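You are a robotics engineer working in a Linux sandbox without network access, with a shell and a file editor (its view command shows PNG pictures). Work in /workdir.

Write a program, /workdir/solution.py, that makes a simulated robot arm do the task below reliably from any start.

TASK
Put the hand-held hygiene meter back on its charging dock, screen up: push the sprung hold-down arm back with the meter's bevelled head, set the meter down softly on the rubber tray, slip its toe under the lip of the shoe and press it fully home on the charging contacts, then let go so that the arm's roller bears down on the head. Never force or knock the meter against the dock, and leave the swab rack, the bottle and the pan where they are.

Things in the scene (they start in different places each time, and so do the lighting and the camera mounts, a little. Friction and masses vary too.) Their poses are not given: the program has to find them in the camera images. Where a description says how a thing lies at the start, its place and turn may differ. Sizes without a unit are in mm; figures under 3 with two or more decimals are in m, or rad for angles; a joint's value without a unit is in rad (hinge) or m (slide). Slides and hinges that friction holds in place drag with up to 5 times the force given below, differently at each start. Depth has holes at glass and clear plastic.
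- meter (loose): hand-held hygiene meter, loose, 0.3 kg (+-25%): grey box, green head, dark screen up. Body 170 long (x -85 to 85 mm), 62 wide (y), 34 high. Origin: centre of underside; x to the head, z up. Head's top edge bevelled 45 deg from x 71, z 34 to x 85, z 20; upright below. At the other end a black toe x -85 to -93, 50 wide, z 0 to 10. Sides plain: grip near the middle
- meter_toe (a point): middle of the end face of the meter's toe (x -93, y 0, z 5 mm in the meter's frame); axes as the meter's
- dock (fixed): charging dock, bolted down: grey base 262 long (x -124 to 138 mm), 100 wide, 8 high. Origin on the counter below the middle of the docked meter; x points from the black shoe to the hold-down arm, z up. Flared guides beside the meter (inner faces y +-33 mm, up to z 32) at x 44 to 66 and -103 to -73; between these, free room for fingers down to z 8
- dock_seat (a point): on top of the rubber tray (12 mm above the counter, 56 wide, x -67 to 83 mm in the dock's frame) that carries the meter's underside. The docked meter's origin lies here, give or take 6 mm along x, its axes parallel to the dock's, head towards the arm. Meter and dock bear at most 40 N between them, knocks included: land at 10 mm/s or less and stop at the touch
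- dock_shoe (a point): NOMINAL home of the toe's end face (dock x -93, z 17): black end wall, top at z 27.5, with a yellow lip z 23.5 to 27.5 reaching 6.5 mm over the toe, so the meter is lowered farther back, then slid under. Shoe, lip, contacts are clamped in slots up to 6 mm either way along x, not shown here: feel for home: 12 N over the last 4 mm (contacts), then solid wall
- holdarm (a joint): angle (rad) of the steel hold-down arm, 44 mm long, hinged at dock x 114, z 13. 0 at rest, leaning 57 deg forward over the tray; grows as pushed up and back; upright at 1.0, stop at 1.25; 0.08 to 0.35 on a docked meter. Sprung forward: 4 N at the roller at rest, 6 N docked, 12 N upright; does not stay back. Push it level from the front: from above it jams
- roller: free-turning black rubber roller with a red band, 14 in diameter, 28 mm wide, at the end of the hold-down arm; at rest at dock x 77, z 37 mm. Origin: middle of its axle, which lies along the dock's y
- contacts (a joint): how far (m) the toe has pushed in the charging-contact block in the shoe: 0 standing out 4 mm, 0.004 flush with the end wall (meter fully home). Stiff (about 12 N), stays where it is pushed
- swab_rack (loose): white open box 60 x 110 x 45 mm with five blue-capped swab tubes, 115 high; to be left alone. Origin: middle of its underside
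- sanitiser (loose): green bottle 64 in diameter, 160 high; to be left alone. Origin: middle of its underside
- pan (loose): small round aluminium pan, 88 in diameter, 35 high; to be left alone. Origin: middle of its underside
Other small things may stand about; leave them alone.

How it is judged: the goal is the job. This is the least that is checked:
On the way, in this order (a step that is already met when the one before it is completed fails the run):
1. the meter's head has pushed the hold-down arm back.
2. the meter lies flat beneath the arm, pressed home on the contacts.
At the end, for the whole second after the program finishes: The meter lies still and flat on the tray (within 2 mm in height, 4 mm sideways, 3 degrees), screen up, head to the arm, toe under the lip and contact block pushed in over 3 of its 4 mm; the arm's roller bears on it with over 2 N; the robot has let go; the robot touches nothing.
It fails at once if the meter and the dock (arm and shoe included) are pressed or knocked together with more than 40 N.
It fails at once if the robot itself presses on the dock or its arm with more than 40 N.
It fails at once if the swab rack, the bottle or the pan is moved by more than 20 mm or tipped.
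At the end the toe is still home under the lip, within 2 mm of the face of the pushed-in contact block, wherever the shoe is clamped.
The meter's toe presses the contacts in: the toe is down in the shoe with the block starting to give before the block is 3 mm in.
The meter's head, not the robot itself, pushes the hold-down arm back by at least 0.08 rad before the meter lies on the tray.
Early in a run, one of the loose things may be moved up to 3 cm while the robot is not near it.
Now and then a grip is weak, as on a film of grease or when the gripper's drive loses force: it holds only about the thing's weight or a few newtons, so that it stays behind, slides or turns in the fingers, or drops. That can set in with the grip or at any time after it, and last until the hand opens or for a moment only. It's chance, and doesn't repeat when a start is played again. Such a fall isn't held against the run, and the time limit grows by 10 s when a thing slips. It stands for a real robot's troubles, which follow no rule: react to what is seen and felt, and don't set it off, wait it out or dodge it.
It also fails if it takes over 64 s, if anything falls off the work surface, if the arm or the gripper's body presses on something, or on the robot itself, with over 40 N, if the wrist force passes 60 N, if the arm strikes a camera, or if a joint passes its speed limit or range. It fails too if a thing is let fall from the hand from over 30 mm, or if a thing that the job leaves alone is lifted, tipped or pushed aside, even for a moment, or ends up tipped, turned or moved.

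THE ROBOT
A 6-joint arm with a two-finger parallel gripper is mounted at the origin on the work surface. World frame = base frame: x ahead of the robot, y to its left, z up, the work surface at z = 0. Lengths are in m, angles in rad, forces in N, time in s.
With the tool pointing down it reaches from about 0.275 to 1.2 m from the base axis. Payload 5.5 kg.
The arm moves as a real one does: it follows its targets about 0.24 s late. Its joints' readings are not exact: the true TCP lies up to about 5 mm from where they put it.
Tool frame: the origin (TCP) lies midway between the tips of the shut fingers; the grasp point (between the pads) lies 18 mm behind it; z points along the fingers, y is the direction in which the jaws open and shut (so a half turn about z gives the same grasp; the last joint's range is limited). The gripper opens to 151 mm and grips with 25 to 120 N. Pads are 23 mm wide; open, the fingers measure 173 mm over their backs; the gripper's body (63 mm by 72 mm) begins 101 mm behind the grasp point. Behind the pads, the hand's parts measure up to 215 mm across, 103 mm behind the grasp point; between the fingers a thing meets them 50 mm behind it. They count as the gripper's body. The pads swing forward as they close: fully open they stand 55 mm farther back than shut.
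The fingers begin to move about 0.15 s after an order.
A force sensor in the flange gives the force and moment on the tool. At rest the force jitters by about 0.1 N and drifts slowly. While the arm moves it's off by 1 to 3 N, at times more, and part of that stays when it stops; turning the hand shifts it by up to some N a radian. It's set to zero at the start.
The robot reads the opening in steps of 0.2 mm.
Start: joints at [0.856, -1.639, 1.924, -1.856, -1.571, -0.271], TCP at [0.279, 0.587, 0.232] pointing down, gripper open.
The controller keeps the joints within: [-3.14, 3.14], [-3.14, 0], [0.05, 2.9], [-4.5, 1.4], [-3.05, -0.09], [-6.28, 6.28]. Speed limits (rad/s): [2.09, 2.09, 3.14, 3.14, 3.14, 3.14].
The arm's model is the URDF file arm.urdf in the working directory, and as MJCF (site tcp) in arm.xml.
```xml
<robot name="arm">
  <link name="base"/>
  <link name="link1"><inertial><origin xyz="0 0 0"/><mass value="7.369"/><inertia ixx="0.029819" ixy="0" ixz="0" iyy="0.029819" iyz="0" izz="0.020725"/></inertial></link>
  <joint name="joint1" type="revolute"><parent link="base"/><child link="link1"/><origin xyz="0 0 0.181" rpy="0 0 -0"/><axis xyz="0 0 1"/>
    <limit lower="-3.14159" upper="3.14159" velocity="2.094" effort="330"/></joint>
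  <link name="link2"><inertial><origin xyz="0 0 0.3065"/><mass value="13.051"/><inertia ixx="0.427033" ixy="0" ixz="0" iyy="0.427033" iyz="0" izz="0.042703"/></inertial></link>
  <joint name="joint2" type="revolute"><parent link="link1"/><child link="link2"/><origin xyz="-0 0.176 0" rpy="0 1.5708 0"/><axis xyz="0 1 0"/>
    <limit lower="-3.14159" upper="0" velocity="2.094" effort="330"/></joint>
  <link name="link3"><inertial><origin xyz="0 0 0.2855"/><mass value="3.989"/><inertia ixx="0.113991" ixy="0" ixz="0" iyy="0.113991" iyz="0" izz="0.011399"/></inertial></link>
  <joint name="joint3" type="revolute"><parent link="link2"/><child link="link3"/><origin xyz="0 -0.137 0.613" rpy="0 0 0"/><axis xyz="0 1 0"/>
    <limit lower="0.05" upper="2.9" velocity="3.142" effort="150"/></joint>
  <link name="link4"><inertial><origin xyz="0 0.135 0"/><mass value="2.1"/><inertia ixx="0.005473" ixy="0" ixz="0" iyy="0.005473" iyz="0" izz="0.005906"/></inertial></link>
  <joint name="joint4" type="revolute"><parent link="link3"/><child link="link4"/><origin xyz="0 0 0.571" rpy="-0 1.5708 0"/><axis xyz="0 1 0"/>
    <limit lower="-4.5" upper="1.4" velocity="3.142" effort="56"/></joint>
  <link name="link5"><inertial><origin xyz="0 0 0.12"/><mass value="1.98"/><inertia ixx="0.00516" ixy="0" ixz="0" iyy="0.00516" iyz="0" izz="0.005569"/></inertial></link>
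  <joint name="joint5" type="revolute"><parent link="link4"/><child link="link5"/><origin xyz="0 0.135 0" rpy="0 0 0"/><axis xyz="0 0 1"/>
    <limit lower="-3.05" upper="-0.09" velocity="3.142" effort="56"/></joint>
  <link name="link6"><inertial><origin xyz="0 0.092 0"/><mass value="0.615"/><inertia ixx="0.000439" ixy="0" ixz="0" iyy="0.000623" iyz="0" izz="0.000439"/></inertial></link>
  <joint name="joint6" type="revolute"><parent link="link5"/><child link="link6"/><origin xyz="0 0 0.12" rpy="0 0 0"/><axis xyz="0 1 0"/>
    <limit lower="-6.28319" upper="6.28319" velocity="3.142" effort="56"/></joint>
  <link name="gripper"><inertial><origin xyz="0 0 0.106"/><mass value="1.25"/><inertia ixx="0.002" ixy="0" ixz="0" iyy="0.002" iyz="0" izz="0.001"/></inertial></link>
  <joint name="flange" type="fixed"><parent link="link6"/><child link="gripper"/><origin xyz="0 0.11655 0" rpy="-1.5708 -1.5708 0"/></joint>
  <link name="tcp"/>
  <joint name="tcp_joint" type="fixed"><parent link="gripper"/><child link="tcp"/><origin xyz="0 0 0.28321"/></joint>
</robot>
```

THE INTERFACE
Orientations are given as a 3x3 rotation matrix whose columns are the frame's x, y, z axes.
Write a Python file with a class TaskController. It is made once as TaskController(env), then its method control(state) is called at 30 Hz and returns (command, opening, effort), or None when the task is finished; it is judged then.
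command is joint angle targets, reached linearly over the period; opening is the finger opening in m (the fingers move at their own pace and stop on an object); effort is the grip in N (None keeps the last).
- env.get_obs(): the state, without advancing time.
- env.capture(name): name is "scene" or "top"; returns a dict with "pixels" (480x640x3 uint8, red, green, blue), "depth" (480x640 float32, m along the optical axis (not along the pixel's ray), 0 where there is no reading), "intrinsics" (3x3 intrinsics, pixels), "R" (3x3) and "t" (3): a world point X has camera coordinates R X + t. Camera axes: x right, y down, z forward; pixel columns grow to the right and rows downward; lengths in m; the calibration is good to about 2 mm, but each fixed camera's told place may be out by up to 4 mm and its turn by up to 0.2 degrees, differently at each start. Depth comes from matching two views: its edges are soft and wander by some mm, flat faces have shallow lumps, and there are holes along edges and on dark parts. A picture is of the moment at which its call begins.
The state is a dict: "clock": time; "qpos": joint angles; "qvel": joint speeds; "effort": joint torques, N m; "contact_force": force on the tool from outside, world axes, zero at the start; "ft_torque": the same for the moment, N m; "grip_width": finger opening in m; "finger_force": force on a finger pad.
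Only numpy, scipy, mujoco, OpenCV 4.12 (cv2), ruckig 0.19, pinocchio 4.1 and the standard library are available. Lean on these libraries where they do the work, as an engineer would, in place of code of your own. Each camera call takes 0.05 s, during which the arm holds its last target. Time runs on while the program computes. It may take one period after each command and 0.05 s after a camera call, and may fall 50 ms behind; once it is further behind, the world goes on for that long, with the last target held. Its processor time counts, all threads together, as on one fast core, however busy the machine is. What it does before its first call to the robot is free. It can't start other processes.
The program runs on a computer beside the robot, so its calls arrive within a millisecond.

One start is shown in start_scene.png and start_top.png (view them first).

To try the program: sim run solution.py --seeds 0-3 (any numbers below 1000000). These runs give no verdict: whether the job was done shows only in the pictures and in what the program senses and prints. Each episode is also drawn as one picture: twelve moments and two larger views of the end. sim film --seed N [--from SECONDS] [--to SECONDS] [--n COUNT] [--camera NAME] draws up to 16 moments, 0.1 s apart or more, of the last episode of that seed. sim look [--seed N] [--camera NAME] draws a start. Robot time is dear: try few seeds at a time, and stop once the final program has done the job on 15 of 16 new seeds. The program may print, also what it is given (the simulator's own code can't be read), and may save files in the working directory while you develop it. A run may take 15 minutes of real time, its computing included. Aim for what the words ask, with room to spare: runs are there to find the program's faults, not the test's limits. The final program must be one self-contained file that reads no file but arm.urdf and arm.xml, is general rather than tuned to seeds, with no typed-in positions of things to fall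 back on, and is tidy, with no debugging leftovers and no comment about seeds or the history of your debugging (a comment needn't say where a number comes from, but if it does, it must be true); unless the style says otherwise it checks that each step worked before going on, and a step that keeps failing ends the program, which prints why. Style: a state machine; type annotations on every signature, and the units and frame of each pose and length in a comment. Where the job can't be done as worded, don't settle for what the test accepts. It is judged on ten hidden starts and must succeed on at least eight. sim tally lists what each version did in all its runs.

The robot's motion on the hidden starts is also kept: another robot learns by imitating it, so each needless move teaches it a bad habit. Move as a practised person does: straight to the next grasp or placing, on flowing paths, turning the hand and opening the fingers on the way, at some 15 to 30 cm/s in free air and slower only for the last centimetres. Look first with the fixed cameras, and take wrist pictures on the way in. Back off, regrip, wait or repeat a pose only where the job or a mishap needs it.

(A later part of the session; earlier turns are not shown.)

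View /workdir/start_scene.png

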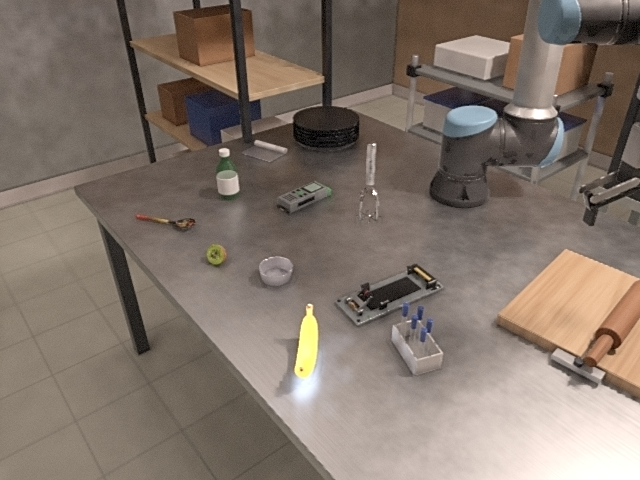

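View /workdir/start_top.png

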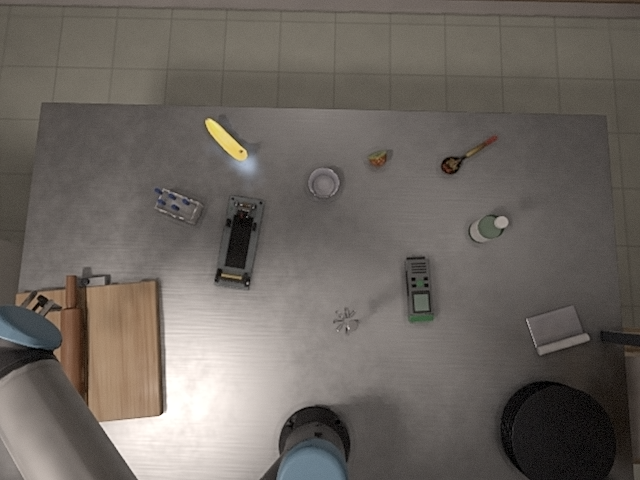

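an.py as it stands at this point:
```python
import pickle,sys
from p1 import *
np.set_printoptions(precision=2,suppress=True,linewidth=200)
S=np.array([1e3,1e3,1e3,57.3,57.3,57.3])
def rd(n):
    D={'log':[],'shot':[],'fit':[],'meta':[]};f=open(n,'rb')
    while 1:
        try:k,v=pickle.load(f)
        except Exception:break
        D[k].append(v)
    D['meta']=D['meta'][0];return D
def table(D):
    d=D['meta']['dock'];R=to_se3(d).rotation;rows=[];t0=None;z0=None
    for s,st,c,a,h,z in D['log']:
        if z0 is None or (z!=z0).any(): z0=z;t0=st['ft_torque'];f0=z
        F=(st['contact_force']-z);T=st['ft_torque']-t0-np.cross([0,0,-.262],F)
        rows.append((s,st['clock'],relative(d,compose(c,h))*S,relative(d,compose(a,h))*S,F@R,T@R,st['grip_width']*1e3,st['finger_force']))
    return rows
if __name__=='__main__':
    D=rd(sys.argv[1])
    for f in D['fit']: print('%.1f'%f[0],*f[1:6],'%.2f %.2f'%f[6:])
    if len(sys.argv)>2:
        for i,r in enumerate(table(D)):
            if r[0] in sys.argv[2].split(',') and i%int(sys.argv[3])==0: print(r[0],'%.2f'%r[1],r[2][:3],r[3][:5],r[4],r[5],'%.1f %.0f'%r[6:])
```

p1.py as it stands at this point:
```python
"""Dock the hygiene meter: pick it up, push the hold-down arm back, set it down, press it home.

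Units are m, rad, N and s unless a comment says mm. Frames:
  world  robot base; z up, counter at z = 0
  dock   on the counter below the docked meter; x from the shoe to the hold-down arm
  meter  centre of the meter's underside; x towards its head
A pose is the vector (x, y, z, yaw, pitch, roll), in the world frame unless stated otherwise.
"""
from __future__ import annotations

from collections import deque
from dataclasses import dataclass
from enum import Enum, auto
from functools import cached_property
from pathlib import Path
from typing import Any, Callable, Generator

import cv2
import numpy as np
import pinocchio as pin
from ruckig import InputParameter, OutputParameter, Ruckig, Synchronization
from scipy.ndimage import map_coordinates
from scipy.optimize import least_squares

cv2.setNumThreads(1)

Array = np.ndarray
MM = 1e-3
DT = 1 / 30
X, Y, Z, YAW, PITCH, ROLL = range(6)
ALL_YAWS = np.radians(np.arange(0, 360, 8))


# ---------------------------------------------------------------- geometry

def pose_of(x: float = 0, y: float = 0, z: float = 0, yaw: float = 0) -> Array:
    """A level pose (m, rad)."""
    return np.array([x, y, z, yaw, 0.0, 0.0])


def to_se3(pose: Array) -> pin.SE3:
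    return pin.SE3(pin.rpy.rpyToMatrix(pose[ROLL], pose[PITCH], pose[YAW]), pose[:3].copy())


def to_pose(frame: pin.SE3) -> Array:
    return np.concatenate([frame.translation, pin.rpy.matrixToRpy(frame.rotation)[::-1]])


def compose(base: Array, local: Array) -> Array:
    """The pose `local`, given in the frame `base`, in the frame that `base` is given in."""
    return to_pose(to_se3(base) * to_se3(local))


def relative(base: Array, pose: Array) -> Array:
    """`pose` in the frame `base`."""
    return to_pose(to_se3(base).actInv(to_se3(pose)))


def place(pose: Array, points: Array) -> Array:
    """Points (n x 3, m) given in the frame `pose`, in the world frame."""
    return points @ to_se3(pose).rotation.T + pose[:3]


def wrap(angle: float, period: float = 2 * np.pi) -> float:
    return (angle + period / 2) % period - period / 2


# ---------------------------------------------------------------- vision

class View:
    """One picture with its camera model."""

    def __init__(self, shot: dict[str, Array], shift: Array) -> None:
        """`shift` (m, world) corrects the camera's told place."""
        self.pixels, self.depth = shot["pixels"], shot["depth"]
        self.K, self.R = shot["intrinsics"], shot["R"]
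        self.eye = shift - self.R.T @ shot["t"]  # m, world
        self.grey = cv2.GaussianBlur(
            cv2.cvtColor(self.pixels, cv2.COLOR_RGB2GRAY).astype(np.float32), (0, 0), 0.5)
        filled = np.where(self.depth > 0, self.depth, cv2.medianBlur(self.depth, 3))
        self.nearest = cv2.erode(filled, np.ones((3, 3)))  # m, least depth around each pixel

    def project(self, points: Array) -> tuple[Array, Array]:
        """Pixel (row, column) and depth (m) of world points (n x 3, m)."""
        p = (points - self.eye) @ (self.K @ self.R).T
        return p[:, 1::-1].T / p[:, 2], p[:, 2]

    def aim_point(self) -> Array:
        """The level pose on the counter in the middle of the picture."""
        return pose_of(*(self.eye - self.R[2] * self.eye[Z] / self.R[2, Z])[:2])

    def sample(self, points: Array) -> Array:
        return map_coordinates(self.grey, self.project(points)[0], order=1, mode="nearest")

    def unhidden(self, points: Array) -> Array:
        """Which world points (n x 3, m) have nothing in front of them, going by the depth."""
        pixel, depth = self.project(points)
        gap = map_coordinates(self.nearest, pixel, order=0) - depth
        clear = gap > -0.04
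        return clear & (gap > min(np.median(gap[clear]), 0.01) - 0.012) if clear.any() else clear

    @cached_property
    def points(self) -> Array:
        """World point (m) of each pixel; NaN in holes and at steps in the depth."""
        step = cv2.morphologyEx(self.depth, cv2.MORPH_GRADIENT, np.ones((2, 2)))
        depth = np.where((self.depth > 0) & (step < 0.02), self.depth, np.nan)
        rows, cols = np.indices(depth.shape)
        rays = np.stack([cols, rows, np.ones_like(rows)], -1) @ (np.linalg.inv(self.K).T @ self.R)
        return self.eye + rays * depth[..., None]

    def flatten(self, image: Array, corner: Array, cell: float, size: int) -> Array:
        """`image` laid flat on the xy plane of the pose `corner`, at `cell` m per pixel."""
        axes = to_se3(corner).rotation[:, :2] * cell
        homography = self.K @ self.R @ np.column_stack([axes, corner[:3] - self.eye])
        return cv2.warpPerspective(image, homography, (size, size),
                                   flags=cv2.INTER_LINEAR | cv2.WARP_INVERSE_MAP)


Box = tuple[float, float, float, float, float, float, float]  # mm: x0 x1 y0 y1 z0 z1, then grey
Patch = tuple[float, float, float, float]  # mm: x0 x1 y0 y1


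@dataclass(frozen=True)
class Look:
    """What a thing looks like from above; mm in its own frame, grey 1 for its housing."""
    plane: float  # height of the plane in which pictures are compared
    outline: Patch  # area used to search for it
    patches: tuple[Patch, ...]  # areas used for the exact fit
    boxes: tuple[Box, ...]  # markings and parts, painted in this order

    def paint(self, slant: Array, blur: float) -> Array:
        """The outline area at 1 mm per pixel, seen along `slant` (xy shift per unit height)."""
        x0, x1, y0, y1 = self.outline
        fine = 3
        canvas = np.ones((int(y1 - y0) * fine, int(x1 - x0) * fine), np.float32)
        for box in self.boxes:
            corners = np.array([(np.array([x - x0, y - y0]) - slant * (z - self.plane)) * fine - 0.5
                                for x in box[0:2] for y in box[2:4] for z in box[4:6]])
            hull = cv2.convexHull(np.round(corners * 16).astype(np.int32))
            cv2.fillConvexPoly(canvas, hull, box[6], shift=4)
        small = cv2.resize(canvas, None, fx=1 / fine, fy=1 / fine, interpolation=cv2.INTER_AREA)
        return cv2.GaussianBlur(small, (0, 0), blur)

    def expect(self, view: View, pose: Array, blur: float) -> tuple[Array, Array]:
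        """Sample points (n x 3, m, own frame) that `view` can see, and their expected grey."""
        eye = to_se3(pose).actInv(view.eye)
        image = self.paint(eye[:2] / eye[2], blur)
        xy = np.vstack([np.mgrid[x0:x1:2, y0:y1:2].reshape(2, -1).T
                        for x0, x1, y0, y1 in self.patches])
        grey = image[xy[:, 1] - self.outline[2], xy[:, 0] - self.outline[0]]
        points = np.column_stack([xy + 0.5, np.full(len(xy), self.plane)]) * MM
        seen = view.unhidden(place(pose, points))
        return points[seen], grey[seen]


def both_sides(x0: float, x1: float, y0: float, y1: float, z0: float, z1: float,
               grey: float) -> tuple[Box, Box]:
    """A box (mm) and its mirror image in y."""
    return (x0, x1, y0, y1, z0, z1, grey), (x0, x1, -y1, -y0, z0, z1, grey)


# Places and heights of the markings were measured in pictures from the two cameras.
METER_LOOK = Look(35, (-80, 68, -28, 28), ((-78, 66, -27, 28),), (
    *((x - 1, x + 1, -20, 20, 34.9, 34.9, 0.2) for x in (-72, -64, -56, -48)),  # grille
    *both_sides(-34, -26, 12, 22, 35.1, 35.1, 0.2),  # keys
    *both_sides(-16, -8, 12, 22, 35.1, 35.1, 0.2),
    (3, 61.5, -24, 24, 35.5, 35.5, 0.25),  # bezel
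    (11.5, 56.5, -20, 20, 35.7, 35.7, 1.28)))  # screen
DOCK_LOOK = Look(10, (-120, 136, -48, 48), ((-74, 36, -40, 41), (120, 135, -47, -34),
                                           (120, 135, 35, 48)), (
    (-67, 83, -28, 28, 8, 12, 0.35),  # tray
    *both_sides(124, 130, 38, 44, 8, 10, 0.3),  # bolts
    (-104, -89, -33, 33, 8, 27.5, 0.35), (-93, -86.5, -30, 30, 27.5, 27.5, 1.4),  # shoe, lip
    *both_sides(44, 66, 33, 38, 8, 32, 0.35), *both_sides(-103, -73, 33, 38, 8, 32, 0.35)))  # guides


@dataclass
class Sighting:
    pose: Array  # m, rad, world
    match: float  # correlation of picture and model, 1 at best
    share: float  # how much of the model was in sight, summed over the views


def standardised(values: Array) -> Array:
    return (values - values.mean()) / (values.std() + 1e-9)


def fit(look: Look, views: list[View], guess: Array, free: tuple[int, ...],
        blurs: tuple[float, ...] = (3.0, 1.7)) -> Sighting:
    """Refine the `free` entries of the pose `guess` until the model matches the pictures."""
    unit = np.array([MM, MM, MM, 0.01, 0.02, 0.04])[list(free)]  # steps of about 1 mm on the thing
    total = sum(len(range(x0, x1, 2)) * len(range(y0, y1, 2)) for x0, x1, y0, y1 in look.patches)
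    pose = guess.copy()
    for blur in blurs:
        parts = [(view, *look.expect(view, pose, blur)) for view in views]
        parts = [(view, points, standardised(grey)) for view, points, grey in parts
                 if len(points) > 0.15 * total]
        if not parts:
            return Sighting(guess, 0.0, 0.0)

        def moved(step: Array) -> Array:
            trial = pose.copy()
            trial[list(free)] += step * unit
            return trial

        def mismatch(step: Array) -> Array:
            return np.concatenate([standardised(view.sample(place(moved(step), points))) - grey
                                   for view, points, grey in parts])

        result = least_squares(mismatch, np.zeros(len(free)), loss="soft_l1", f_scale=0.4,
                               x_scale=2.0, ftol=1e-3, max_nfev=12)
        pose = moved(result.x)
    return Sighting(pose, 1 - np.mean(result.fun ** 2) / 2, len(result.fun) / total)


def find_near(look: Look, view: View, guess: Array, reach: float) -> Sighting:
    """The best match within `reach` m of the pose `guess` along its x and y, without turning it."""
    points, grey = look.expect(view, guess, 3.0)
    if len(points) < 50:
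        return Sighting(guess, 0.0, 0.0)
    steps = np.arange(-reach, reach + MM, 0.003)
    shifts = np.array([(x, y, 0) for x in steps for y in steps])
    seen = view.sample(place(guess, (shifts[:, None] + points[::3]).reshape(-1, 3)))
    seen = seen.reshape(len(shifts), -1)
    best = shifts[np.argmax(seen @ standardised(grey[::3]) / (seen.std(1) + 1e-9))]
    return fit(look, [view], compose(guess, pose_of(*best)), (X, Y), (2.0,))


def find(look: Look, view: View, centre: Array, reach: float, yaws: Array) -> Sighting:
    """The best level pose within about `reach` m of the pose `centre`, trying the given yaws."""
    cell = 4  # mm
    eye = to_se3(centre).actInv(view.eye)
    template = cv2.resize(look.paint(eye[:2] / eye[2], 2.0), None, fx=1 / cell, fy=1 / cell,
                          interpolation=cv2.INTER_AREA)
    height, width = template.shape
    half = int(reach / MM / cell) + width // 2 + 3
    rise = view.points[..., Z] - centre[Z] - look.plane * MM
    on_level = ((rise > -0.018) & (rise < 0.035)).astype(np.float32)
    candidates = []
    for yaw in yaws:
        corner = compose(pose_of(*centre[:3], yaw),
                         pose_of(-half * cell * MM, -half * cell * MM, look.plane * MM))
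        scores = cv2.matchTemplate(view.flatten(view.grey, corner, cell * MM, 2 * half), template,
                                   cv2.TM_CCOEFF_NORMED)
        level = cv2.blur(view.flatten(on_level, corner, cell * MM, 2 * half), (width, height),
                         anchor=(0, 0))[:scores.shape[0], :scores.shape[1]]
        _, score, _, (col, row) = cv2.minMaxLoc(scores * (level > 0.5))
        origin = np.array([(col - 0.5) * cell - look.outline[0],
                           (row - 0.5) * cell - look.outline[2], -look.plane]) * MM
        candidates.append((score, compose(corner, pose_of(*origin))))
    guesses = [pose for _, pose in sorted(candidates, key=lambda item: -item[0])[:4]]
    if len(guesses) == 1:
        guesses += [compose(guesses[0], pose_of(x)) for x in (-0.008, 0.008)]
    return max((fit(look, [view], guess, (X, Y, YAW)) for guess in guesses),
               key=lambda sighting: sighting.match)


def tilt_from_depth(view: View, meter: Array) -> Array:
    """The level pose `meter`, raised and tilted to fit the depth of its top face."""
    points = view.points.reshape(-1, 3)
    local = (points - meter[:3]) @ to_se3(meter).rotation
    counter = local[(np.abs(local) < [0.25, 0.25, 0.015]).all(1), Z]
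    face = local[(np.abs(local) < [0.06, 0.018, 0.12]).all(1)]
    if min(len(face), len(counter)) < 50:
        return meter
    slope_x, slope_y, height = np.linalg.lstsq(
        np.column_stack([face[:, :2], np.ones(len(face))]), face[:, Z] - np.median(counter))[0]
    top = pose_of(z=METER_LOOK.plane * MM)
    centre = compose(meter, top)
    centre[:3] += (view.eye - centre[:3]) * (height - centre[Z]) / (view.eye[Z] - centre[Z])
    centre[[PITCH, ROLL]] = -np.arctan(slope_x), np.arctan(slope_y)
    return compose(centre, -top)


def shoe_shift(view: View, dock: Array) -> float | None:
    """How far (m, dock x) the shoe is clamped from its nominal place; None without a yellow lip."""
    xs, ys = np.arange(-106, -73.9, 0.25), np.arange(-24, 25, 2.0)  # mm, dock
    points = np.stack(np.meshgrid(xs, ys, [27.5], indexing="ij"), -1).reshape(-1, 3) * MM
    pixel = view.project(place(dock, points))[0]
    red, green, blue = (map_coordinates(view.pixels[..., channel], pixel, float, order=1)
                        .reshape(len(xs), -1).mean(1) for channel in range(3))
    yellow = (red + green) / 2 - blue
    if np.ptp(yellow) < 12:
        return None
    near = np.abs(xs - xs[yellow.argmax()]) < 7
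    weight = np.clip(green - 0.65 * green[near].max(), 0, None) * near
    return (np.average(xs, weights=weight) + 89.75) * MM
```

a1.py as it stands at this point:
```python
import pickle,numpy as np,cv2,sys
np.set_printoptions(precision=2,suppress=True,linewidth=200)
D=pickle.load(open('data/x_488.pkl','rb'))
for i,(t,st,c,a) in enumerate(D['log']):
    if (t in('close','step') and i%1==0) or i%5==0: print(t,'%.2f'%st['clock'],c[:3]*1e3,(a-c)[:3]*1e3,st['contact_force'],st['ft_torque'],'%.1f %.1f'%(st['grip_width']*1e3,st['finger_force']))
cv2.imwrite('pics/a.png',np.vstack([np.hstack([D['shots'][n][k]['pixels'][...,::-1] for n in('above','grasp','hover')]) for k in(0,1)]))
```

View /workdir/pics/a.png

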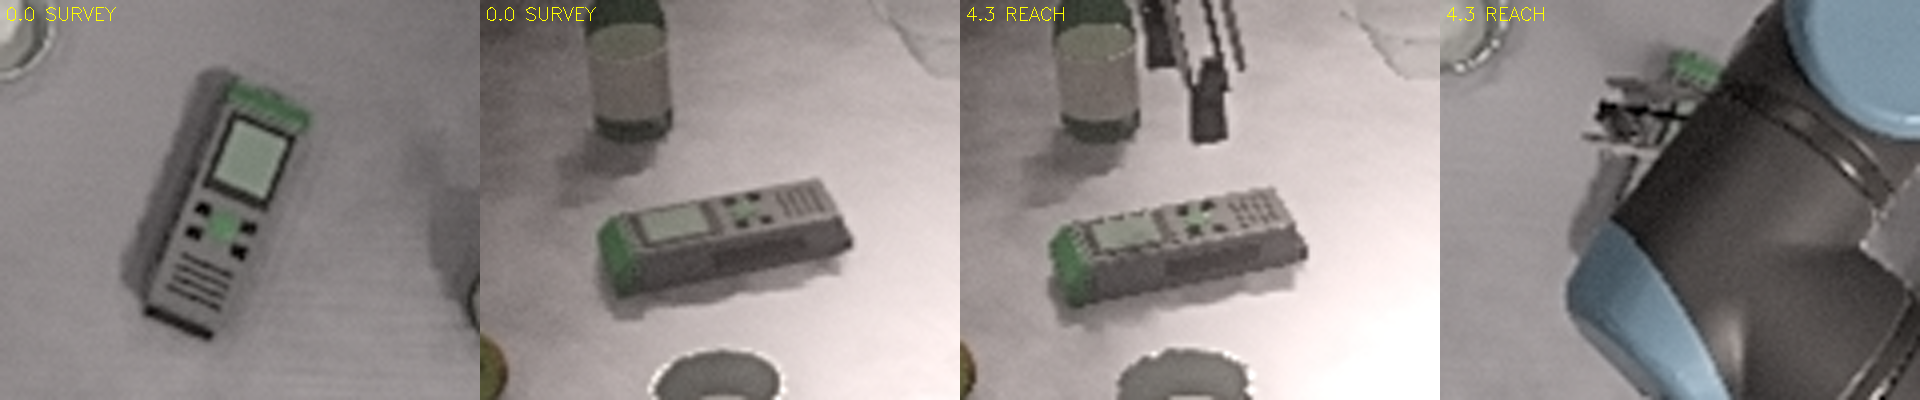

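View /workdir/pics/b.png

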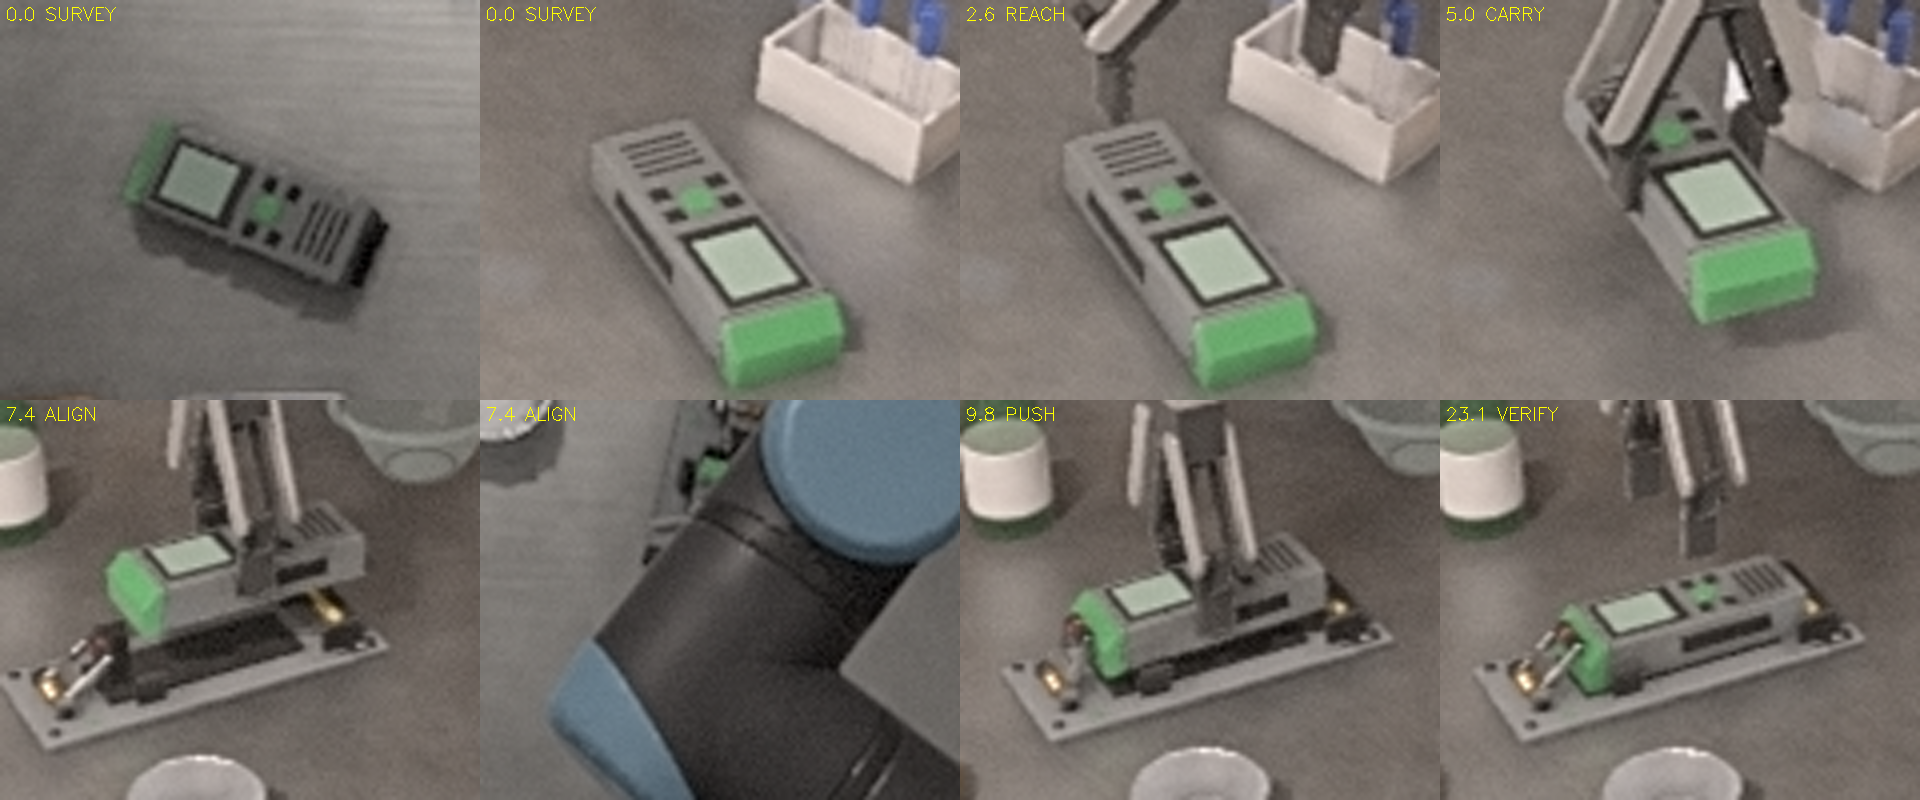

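```bash
cd /workdir; for f in data/r_*; do cp $f old/b_$(basename $f); done; cp p1.py p1_old.py; cat > ed.py <<'E'
def sub(f,*pairs):
    s=open(f).read()
    for a,b in pairs:
        assert s.count(a)==1,(a,s.count(a)); s=s.replace(a,b)
    open(f,'w').write(s)
def between(f,a,b,new):
    s=open(f).read();i=s.index(a);j=s.index(b,i);open(f,'w').write(s[:i]+new+s[j:])
E
python3 - <<'E'
from ed import *
sub('p1.py',('''        return cv2.GaussianBlur(small, (0, 0), blur)''','''        # A pixel's footprint is drawn out along the slant.
        spread = np.linalg.inv(blur ** 2 * np.eye(2) + PIXEL_BLUR ** 2 * np.outer(slant, slant))
        offsets = np.stack(np.meshgrid(*[np.arange(-12, 13)] * 2), -1)
        kernel = np.exp(-0.5 * np.sum(offsets @ spread * offsets, -1))
        return cv2.filter2D(small, -1, kernel / kernel.sum())'''),
('class View:','PIXEL_BLUR = 1.7  # mm on the things, standard deviation\n\n\nclass View:'))
E
cat > bench.py <<'E'
from an import *
import p1,glob,dataclasses,time
data=[(n,rd(n)) for n in sorted(glob.glob('old/*.pkl'))]
def run(label,L,sig):
    res=[];mt=[];fl=[];pit=[];held=[]
    def mk(s,sh):
        v=View(s[3],sh[s[2]]);v.grey=cv2.GaussianBlur(cv2.cvtColor(v.pixels,cv2.COLOR_RGB2GRAY).astype('f4'),(0,0),sig);return v
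    for n,D in data:
        M=D['meta'];d=M['dock'];sh=M['shifts']
        a=[s for s in D['shot'] if s[1]=='DONE']
        if a:
            g=compose(d,pose_of(M['home_x'],z=.012));t=fit(L,[mk(a[0],sh)],g,(0,1,3));s=fit(L,[mk(a[1],sh)],t.pose,(0,1));res.append(relative(t.pose,s.pose)[:2]*1e3)
        for s in D['shot']:
            if s[2]!='scene':continue
            v=mk(s,sh)
            if s[1]=='REACH' or (s[1]=='RELOCATE' and '572_190' in n and s[0]<5):
                if s[0]>10:continue
                r=find(L,v,M['meter'],.04,M['meter'][3]+np.radians(np.arange(-24,25,6)));mt.append(r.match)
                fl.append(max(find_near(L,v,compose(r.pose,np.array(o)),.018).match for o in([.04,0,0,0,0,0],[-.04,0,0,0,0,0],[0,.04,0,0,0,0],[0,0,0,.5,0,0],[0,0,0,3.14,0,0])))
            if s[1] in('ALIGN','PUSH','CARRY') and s[0]<12:
                r=find_near(L,v,compose(s[4],s[5]),.018);held.append(r.match);pit.append(fit(L,[v],r.pose,(0,1,4),(2.,)).pose[4]*57.3-r.pose[4]*57.3)
    print(label,'bias',np.mean(res,0),'sd',np.std(res,0),'\n  lying',np.sort(mt)[:5],'false',np.sort(fl)[-4:],'held',np.sort(held)[:5],'\n  pitch',np.sort(pit))
for pb,sig,w in((0,.5,27),(1.7,.5,27),(1.7,.7,27),(1.3,.7,27),(1.7,.7,25),(1.7,.9,25)):
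    p1.PIXEL_BLUR=pb;run((pb,sig,w),dataclasses.replace(METER_LOOK,patches=((-78,66,-w,w+1),)),sig)
E
OMP_NUM_THREADS=1 python3 bench.py
```

```text
(0, 0.5, 27) bias [ 0.03 -0.13] sd [0.44 0.66] 
  lying [0.42 0.65 0.66 0.84 0.85] false [0.55 0.56 0.59 0.85] held [0.7  0.71 0.72 0.75 0.75] 
  pitch [-0.61 -0.54 -0.43 -0.41 -0.35 -0.25 -0.24 -0.24 -0.19 -0.14  0.08  0.23  0.31  0.36  0.62  0.66  0.69  0.75  0.77  0.77  0.8   0.83  0.92  1.2   1.73]
(1.7, 0.5, 27) bias [ 0.02 -0.27] sd [0.43 0.75] 
  lying [0.41 0.65 0.68 0.88 0.88] false [0.6  0.63 0.64 0.88] held [0.72 0.72 0.75 0.75 0.76] 
  pitch [-0.73 -0.64 -0.54 -0.5  -0.49 -0.47 -0.3  -0.24 -0.22 -0.21  0.03  0.04  0.21  0.32  0.34  0.64  0.64  0.69  0.7   0.72  0.73  0.75  0.78  0.98  1.66]
(1.7, 0.7, 27) bias [-0.01 -0.28] sd [0.43 0.83] 
  lying [0.35 0.62 0.65 0.86 0.87] false [0.87 0.94 0.94 0.95] held [0.66 0.7  0.7  0.74 0.74] 
  pitch [-0.91 -0.72 -0.72 -0.71 -0.7  -0.51 -0.49 -0.41 -0.25 -0.17 -0.16  0.01  0.25  0.31  0.41  0.56  0.69  0.79  0.84  0.88  0.89  0.9   0.91  1.    1.8 ]
(1.3, 0.7, 27) bias [ 0.01 -0.22] sd [0.43 0.8 ] 
  lying [0.36 0.62 0.65 0.84 0.85] false [0.85 0.92 0.92 0.94] held [0.65 0.68 0.7  0.73 0.74] 
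  pitch [-0.9  -0.69 -0.67 -0.66 -0.65 -0.46 -0.42 -0.36 -0.2  -0.14 -0.13  0.04  0.32  0.38  0.43  0.58  0.69  0.77  0.8   0.8   0.81  0.92  0.93  0.94  1.69]
(1.7, 0.7, 25) bias [-0.   -0.29] sd [0.43 0.69] 
  lying [0.37 0.66 0.69 0.88 0.89] false [0.89 0.94 0.95 0.96] held [0.71 0.74 0.74 0.76 0.77] 
  pitch [-1.11 -1.   -0.72 -0.63 -0.5  -0.46 -0.35 -0.25 -0.17 -0.1  -0.05  0.47  0.47  0.52  0.57  0.62  0.72  0.78  0.85  0.86  0.87  0.91  1.    1.51  2.03]
(1.7, 0.9, 25) bias [-0.03 -0.32] sd [0.44 0.77] 
  lying [0.31 0.62 0.65 0.86 0.87] false [0.93 0.96 0.97 0.97] held [0.65 0.69 0.72 0.74 0.75] 
  pitch [-1.73 -1.23 -1.   -0.8  -0.74 -0.64 -0.58 -0.47 -0.32 -0.17 -0.02  0.27  0.51  0.58  0.6   0.63  0.7   0.81  0.95  0.97  1.03  1.03  1.1   1.12  2.03]
```

```bash
cd /workdir; cp p1_old.py p1.py; cat > t5.py <<'E'
from an import *
import glob
o=[]
for n in sorted(glob.glob('old/*.pkl')):
    D=rd(n);M=D['meta']
    for s in D['shot']:
        if s[2]!='scene' or s[0]>12:continue
        v=View(s[3],M['shifts']['scene'])
        if s[1]=='REACH' or (s[1]=='RELOCATE' and '572_190' in n and s[0]<5): r=find(METER_LOOK,v,M['meter'],.04,M['meter'][3]+np.radians(np.arange(-24,25,6)))
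        elif s[1] in('ALIGN','PUSH','CARRY'): r=find_near(METER_LOOK,v,compose(s[4],s[5]),.018)
        else: continue
        im=cv2.resize(v.flatten(v.pixels[...,::-1].copy(),compose(r.pose,pose_of(-.1,-.045,.035)),.001,200)[:90],None,fx=3,fy=3)
        p,_=METER_LOOK.expect(v,r.pose,2)
        for x,y,_ in p: im[int((y+.045)*3000),int((x+.1)*3000)]=(0,0,255)
        cv2.putText(im,'%s %s %.2f'%(n[4:-4],s[1],r.match),(5,15),0,.5,(0,255,255));o.append((r.match,im))
o=[i for m,i in sorted(o,key=lambda a:a[0])][:12]
cv2.imwrite('pics/a.png',np.vstack([np.hstack(o[i:i+3]) for i in range(0,12,3)]))
E
python3 t5.py
```

View /workdir/pics/a.png

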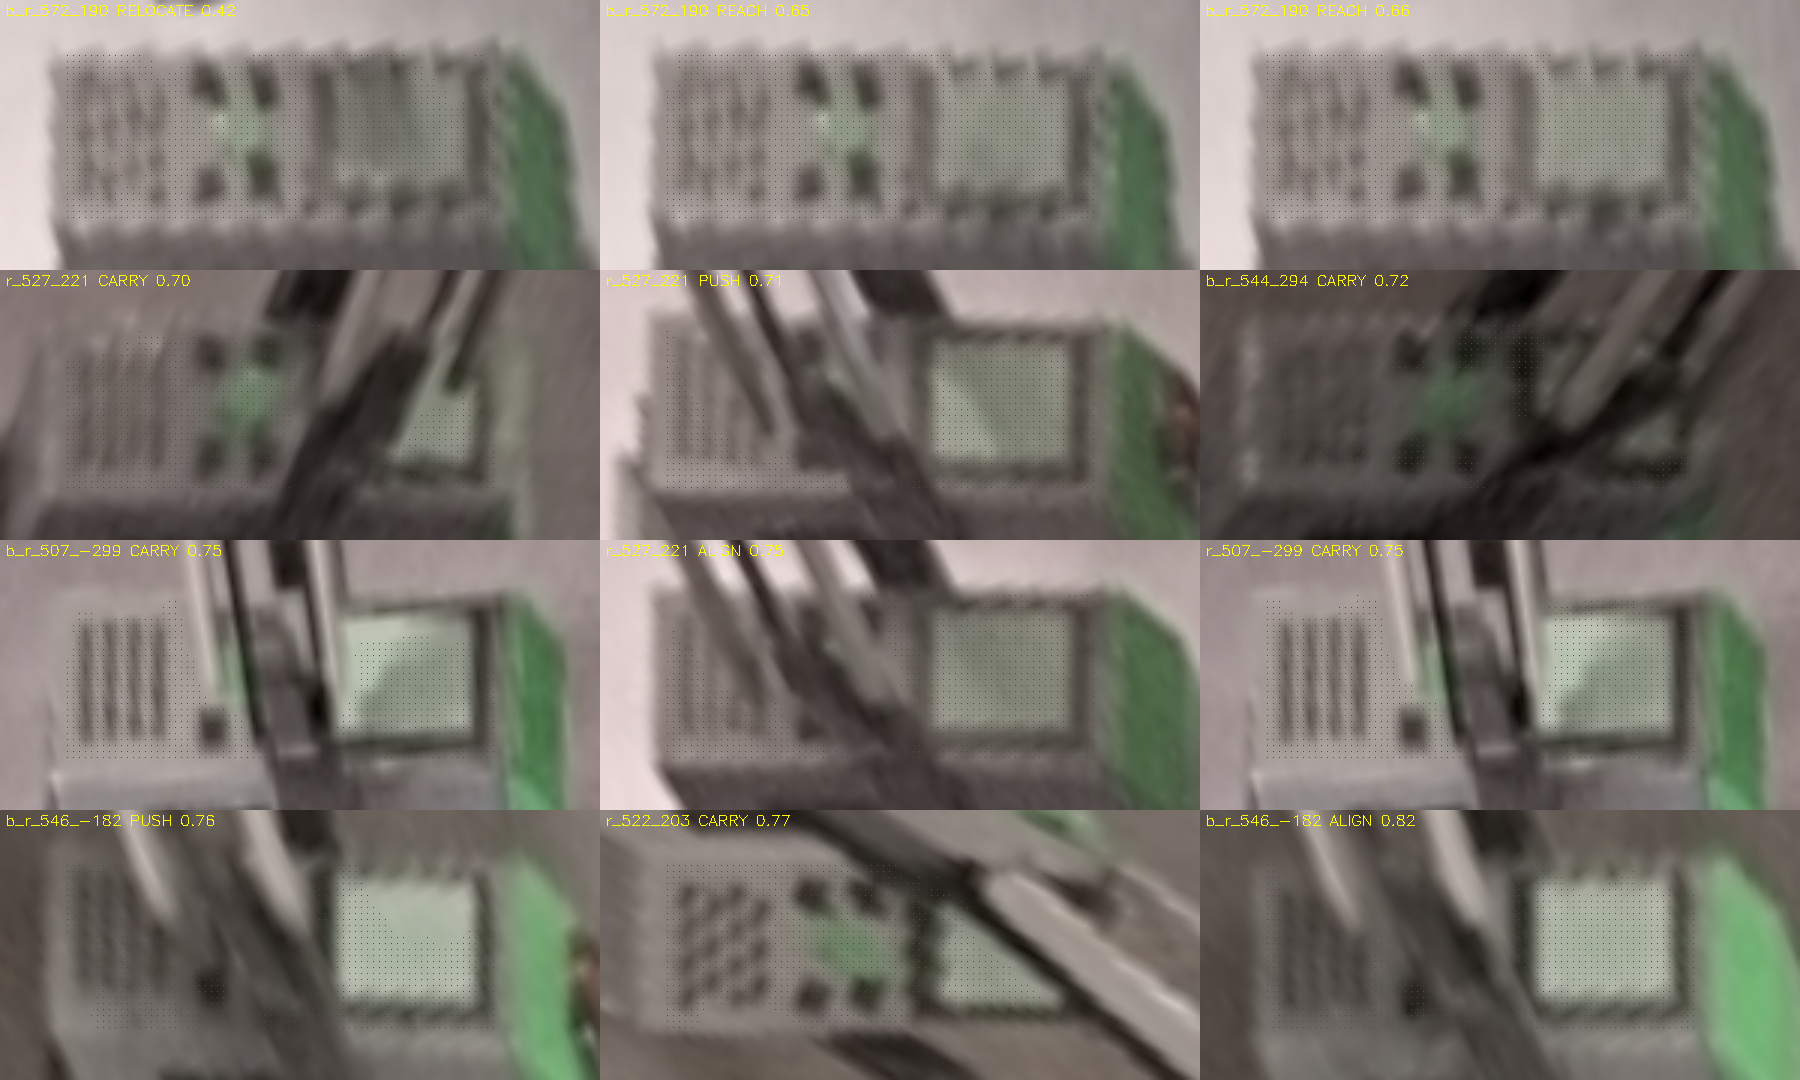

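```bash
cd /workdir; python3 - <<'E'
from ed import *
sub('p1.py',('''    def sample(self, points: Array) -> Array:
        return map_coordinates(self.grey, self.project(points)[0], order=1, mode="nearest")
''','''    def sample(self, points: Array) -> Array:
        """Grey at world points (n x 3, m)."""
        return map_coordinates(self.grey, self.project(points)[0], order=1, mode="nearest")

    def colours(self, points: Array) -> Array:
        """Red, green and blue (3 x n) at world points (n x 3, m)."""
        pixel = self.project(points)[0]
        return np.array([map_coordinates(self.pixels[..., channel], pixel, float, order=1)
                         for channel in range(3)])
'''),
('''    boxes: tuple[Box, ...]  # markings and parts, painted in this order

    def paint(self, slant: Array, blur: float) -> Array:
        """The outline area at 1 mm per pixel, seen along `slant` (xy shift per unit height)."""''',
'''    boxes: tuple[Box, ...]  # markings and parts, painted in this order
    green: tuple[Box, ...] = ()  # green markings; their last figure is 1 + greenness

    def paint(self, boxes: tuple[Box, ...], slant: Array, blur: float) -> Array:
        """The outline area at 1 mm per pixel, seen along `slant` (xy shift per unit height)."""'''),
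('for box in self.boxes:','for box in boxes:'),
('''(11.5, 56.5, -20, 20, 35.7, 35.7, 1.28)))  # screen''','''(11.5, 56.5, -20, 20, 35.7, 35.7, 1.28)), (  # screen
    (11.5, 56.5, -20, 20, 35.7, 35.7, 1.12), (-25, -11, -7, 7, 36, 36, 1.35)))  # screen, round key'''),
('look.paint(eye[:2]','look.paint(look.boxes, eye[:2]'),
('''    pixel = view.project(place(dock, points))[0]
    red, green, blue = (map_coordinates(view.pixels[..., channel], pixel, float, order=1)
                        .reshape(len(xs), -1).mean(1) for channel in range(3))
''','''    red, green, blue = view.colours(place(dock, points)).reshape(3, len(xs), -1).mean(2)
'''))
between('p1.py','\n    def expect(','\n\ndef both_sides','')
between('p1.py','def standardised','def find(look','''def standardised(values: Array) -> Array:
    """`values` with mean 0 and spread 1 along their last axis."""
    return (values - values.mean(-1, keepdims=True)) / (values.std(-1, keepdims=True) + 1e-9)


class Probe:
    """The points of a thing that one view can see near a pose, and what should be seen there."""

    def __init__(self, look: Look, view: View, pose: Array, blur: float) -> None:
        xy = np.vstack([np.mgrid[x0:x1:2, y0:y1:2].reshape(2, -1).T
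                        for x0, x1, y0, y1 in look.patches])  # mm, the thing's frame
        points = np.column_stack([xy + 0.5, np.full(len(xy), look.plane)]) * MM
        seen = view.unhidden(place(pose, points))
        self.look, self.view, self.points, self.share = look, view, points[seen], seen.mean()
        self.usable = self.share > 0.15
        if not self.usable:
            return
        eye = to_se3(pose).actInv(view.eye)
        self.slant = eye[:2] / eye[2]
        self.cells = tuple((xy[seen] - look.outline[::2]).T[::-1])
        # Shadows and glare are modelled as a sum of broad bumps, and ignored.
        bumps = np.unique(np.round(xy[seen] / SP), axis=0) * SP
        self.shading = np.linalg.qr(np.exp(-cdist(xy[seen], bumps, "sqeuclidean") / SP ** 2))[0]
        self.expected = self.pattern(look.paint(look.boxes, self.slant, blur)[self.cells])

    def pattern(self, grey: Array) -> Array:
        values = TF(grey / grey.mean(-1, keepdims=True))
        values -= values.mean(-1, keepdims=True)
        return standardised(values - values @ self.shading @ self.shading.T)

    def mismatch(self, pose: Array) -> Array:
        return self.pattern(self.view.sample(place(pose, self.points))) - self.expected

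    def match(self, pose: Array) -> float:
        """Correlation of picture and model, in grey and, if the thing has any, in green."""
        scores = [1 - np.mean(self.mismatch(pose) ** 2) / 2]
        if self.look.green:
            colours = self.view.colours(place(pose, self.points))
            expected = self.look.paint(self.look.green, self.slant, 4.0)[self.cells]
            scores.append(np.mean(standardised(colours[1] / (colours.sum(0) + 1))
                                  * standardised(expected)))
        self.scores = scores
        return float(np.mean(scores))


def fit(look: Look, views: list[View], guess: Array, free: tuple[int, ...],
        blurs: tuple[float, ...] = (3.0, 1.7)) -> Sighting:
    """Refine the `free` entries of the pose `guess` until the model matches the pictures."""
    unit = np.diag([MM, MM, MM, 0.01, 0.02, 0.04])[list(free)]  # each moves the thing by about 1 mm
    pose = guess
    for blur in blurs:
        probes = [probe for view in views if (probe := Probe(look, view, pose, blur)).usable]
        if not probes:
            return Sighting(guess, 0.0, 0.0)
        pose = pose + least_squares(
            lambda step: np.concatenate([probe.mismatch(pose + step @ unit) for probe in probes]),
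            np.zeros(len(free)), loss="soft_l1", f_scale=0.4, x_scale=2.0, ftol=1e-3, max_nfev=12
        ).x @ unit
    shares = [probe.share for probe in probes]
    return Sighting(pose, np.average([probe.match(pose) for probe in probes], weights=shares),
                    sum(shares))


def find_near(look: Look, view: View, guess: Array, reach: float) -> Sighting:
    """The best match within `reach` m of the pose `guess` along its x and y, without turning it."""
    probe = Probe(look, view, guess, 3.0)
    if not probe.usable:
        return Sighting(guess, 0.0, 0.0)
    steps = np.arange(-reach, reach + MM, 0.003)
    shifts = np.array([(x, y, 0) for x in steps for y in steps])
    seen = view.sample(place(guess, (shifts[:, None] + probe.points).reshape(-1, 3)))
    best = shifts[np.argmax(probe.pattern(seen.reshape(len(shifts), -1)) @ probe.expected)]
    return fit(look, [view], compose(guess, pose_of(*best)), (X, Y), (2.0,))


''')
sub('p1.py',('import least_squares\n','import least_squares\nfrom scipy.spatial.distance import cdist\nSP=25\nTF=np.sqrt\n'))
s=open('bench.py').read();s=s[:s.index('for pb,sig')]+'''
for sp,tf,w in((25,np.sqrt,27),(35,np.sqrt,27),(50,np.sqrt,27),(35,np.log,27),(35,lambda x:x*1,27),(35,np.sqrt,25)):
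    p1.SP=sp;p1.TF=tf;t=time.process_time();run((sp,tf,w),dataclasses.replace(METER_LOOK,patches=((-78,66,-w,w+1),)),.5);print(time.process_time()-t)
'''
s=s.replace("fl.append(max(find_near(L,v,compose(r.pose,np.array(o)),.018).match for o in([.04,0,0,0,0,0],[-.04,0,0,0,0,0],[0,.04,0,0,0,0],[0,0,0,.5,0,0],[0,0,0,3.14,0,0])))","fl.append(max([q.match for o in([.04,0,0,0,0,0],[-.04,0,0,0,0,0],[0,.04,0,0,0,0],[0,0,0,.5,0,0],[0,0,0,3.14,0,0]) if np.linalg.norm(((q:=find_near(L,v,compose(r.pose,np.array(o)),.018)).pose-r.pose)[:4])>.006]))")
open('bench.py','w').write(s)
E
OMP_NUM_THREADS=1 python3 bench.py
```

```text
(25, <ufunc 'sqrt'>, 27) bias [-0.08 -0.  ] sd [0.16 0.03] 
  lying [0.75 0.76 0.78 0.78 0.78] false [0.38 0.39 0.39 0.44] held [0.74 0.75 0.78 0.78 0.79] 
  pitch [-0.09 -0.02 -0.01 -0.   -0.   -0.   -0.   -0.   -0.    0.    0.    0.    0.    0.    0.    0.    0.    0.01  0.07  0.08  0.09  0.09  0.1   0.19  1.77]
17.178568293999998
(35, <ufunc 'sqrt'>, 27) bias [0.01 0.01] sd [0.04 0.01] 
  lying [0.75 0.77 0.78 0.8  0.8 ] false [0.38 0.38 0.42 0.45] held [0.74 0.76 0.76 0.76 0.77] 
  pitch [-0.49 -0.49 -0.13 -0.02 -0.01 -0.01 -0.01 -0.01 -0.01 -0.01 -0.   -0.   -0.   -0.    0.    0.    0.    0.01  0.03  0.03  0.03  0.06  0.06  0.59  2.04]
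13.569116002999998
(50, <ufunc 'sqrt'>, 27) bias [-0.    0.01] sd [0.01 0.01] 
  lying [0.76 0.79 0.8  0.81 0.81] false [0.43 0.47 0.47 0.48] held [0.76 0.76 0.77 0.77 0.78] 
  pitch [-1.44 -0.13 -0.02 -0.02 -0.02 -0.01 -0.01 -0.01 -0.01 -0.01 -0.   -0.   -0.   -0.    0.    0.    0.    0.    0.01  0.01  0.01  0.04  0.05  0.05  2.24]
14.673530204999999
(35, <ufunc 'log'>, 27) bias [-0.03  0.  ] sd [0.06 0.02] 
  lying [0.75 0.76 0.77 0.79 0.79] false [0.38 0.38 0.42 0.47] held [0.74 0.74 0.75 0.76 0.76] 
  pitch [-0.18 -0.14 -0.12 -0.04 -0.03 -0.01 -0.01 -0.   -0.    0.    0.    0.    0.    0.    0.    0.    0.01  0.01  0.01  0.02  0.05  0.06  0.08  0.13  0.21]
12.982633483
(35, <function <lambda> at 0x7f12600b5300>, 27) bias [0.02 0.01] sd [0.06 0.02] 
  lying [0.75 0.76 0.77 0.8  0.8 ] false [0.38 0.38 0.43 0.48] held [0.76 0.76 0.77 0.77 0.77] 
  pitch [-0.03 -0.    0.    0.    0.    0.    0.    0.    0.    0.01  0.01  0.01  0.01  0.01  0.01  0.01  0.01  0.02  0.02  0.03  0.04  0.06  0.07  0.09  0.12]
10.806679609000007
(35, <ufunc 'sqrt'>, 25) bias [ 0.07 -0.04] sd [0.17 0.16] 
  lying [0.75 0.76 0.77 0.78 0.79] false [0.39 0.39 0.44 0.5 ] held [0.73 0.74 0.74 0.75 0.77] 
  pitch [-0.33 -0.04 -0.04 -0.03 -0.01 -0.01 -0.   -0.   -0.   -0.   -0.   -0.   -0.    0.    0.    0.01  0.02  0.03  0.03  0.06  0.07  0.18  0.53  0.59  1.67]
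11.673093598000008
```

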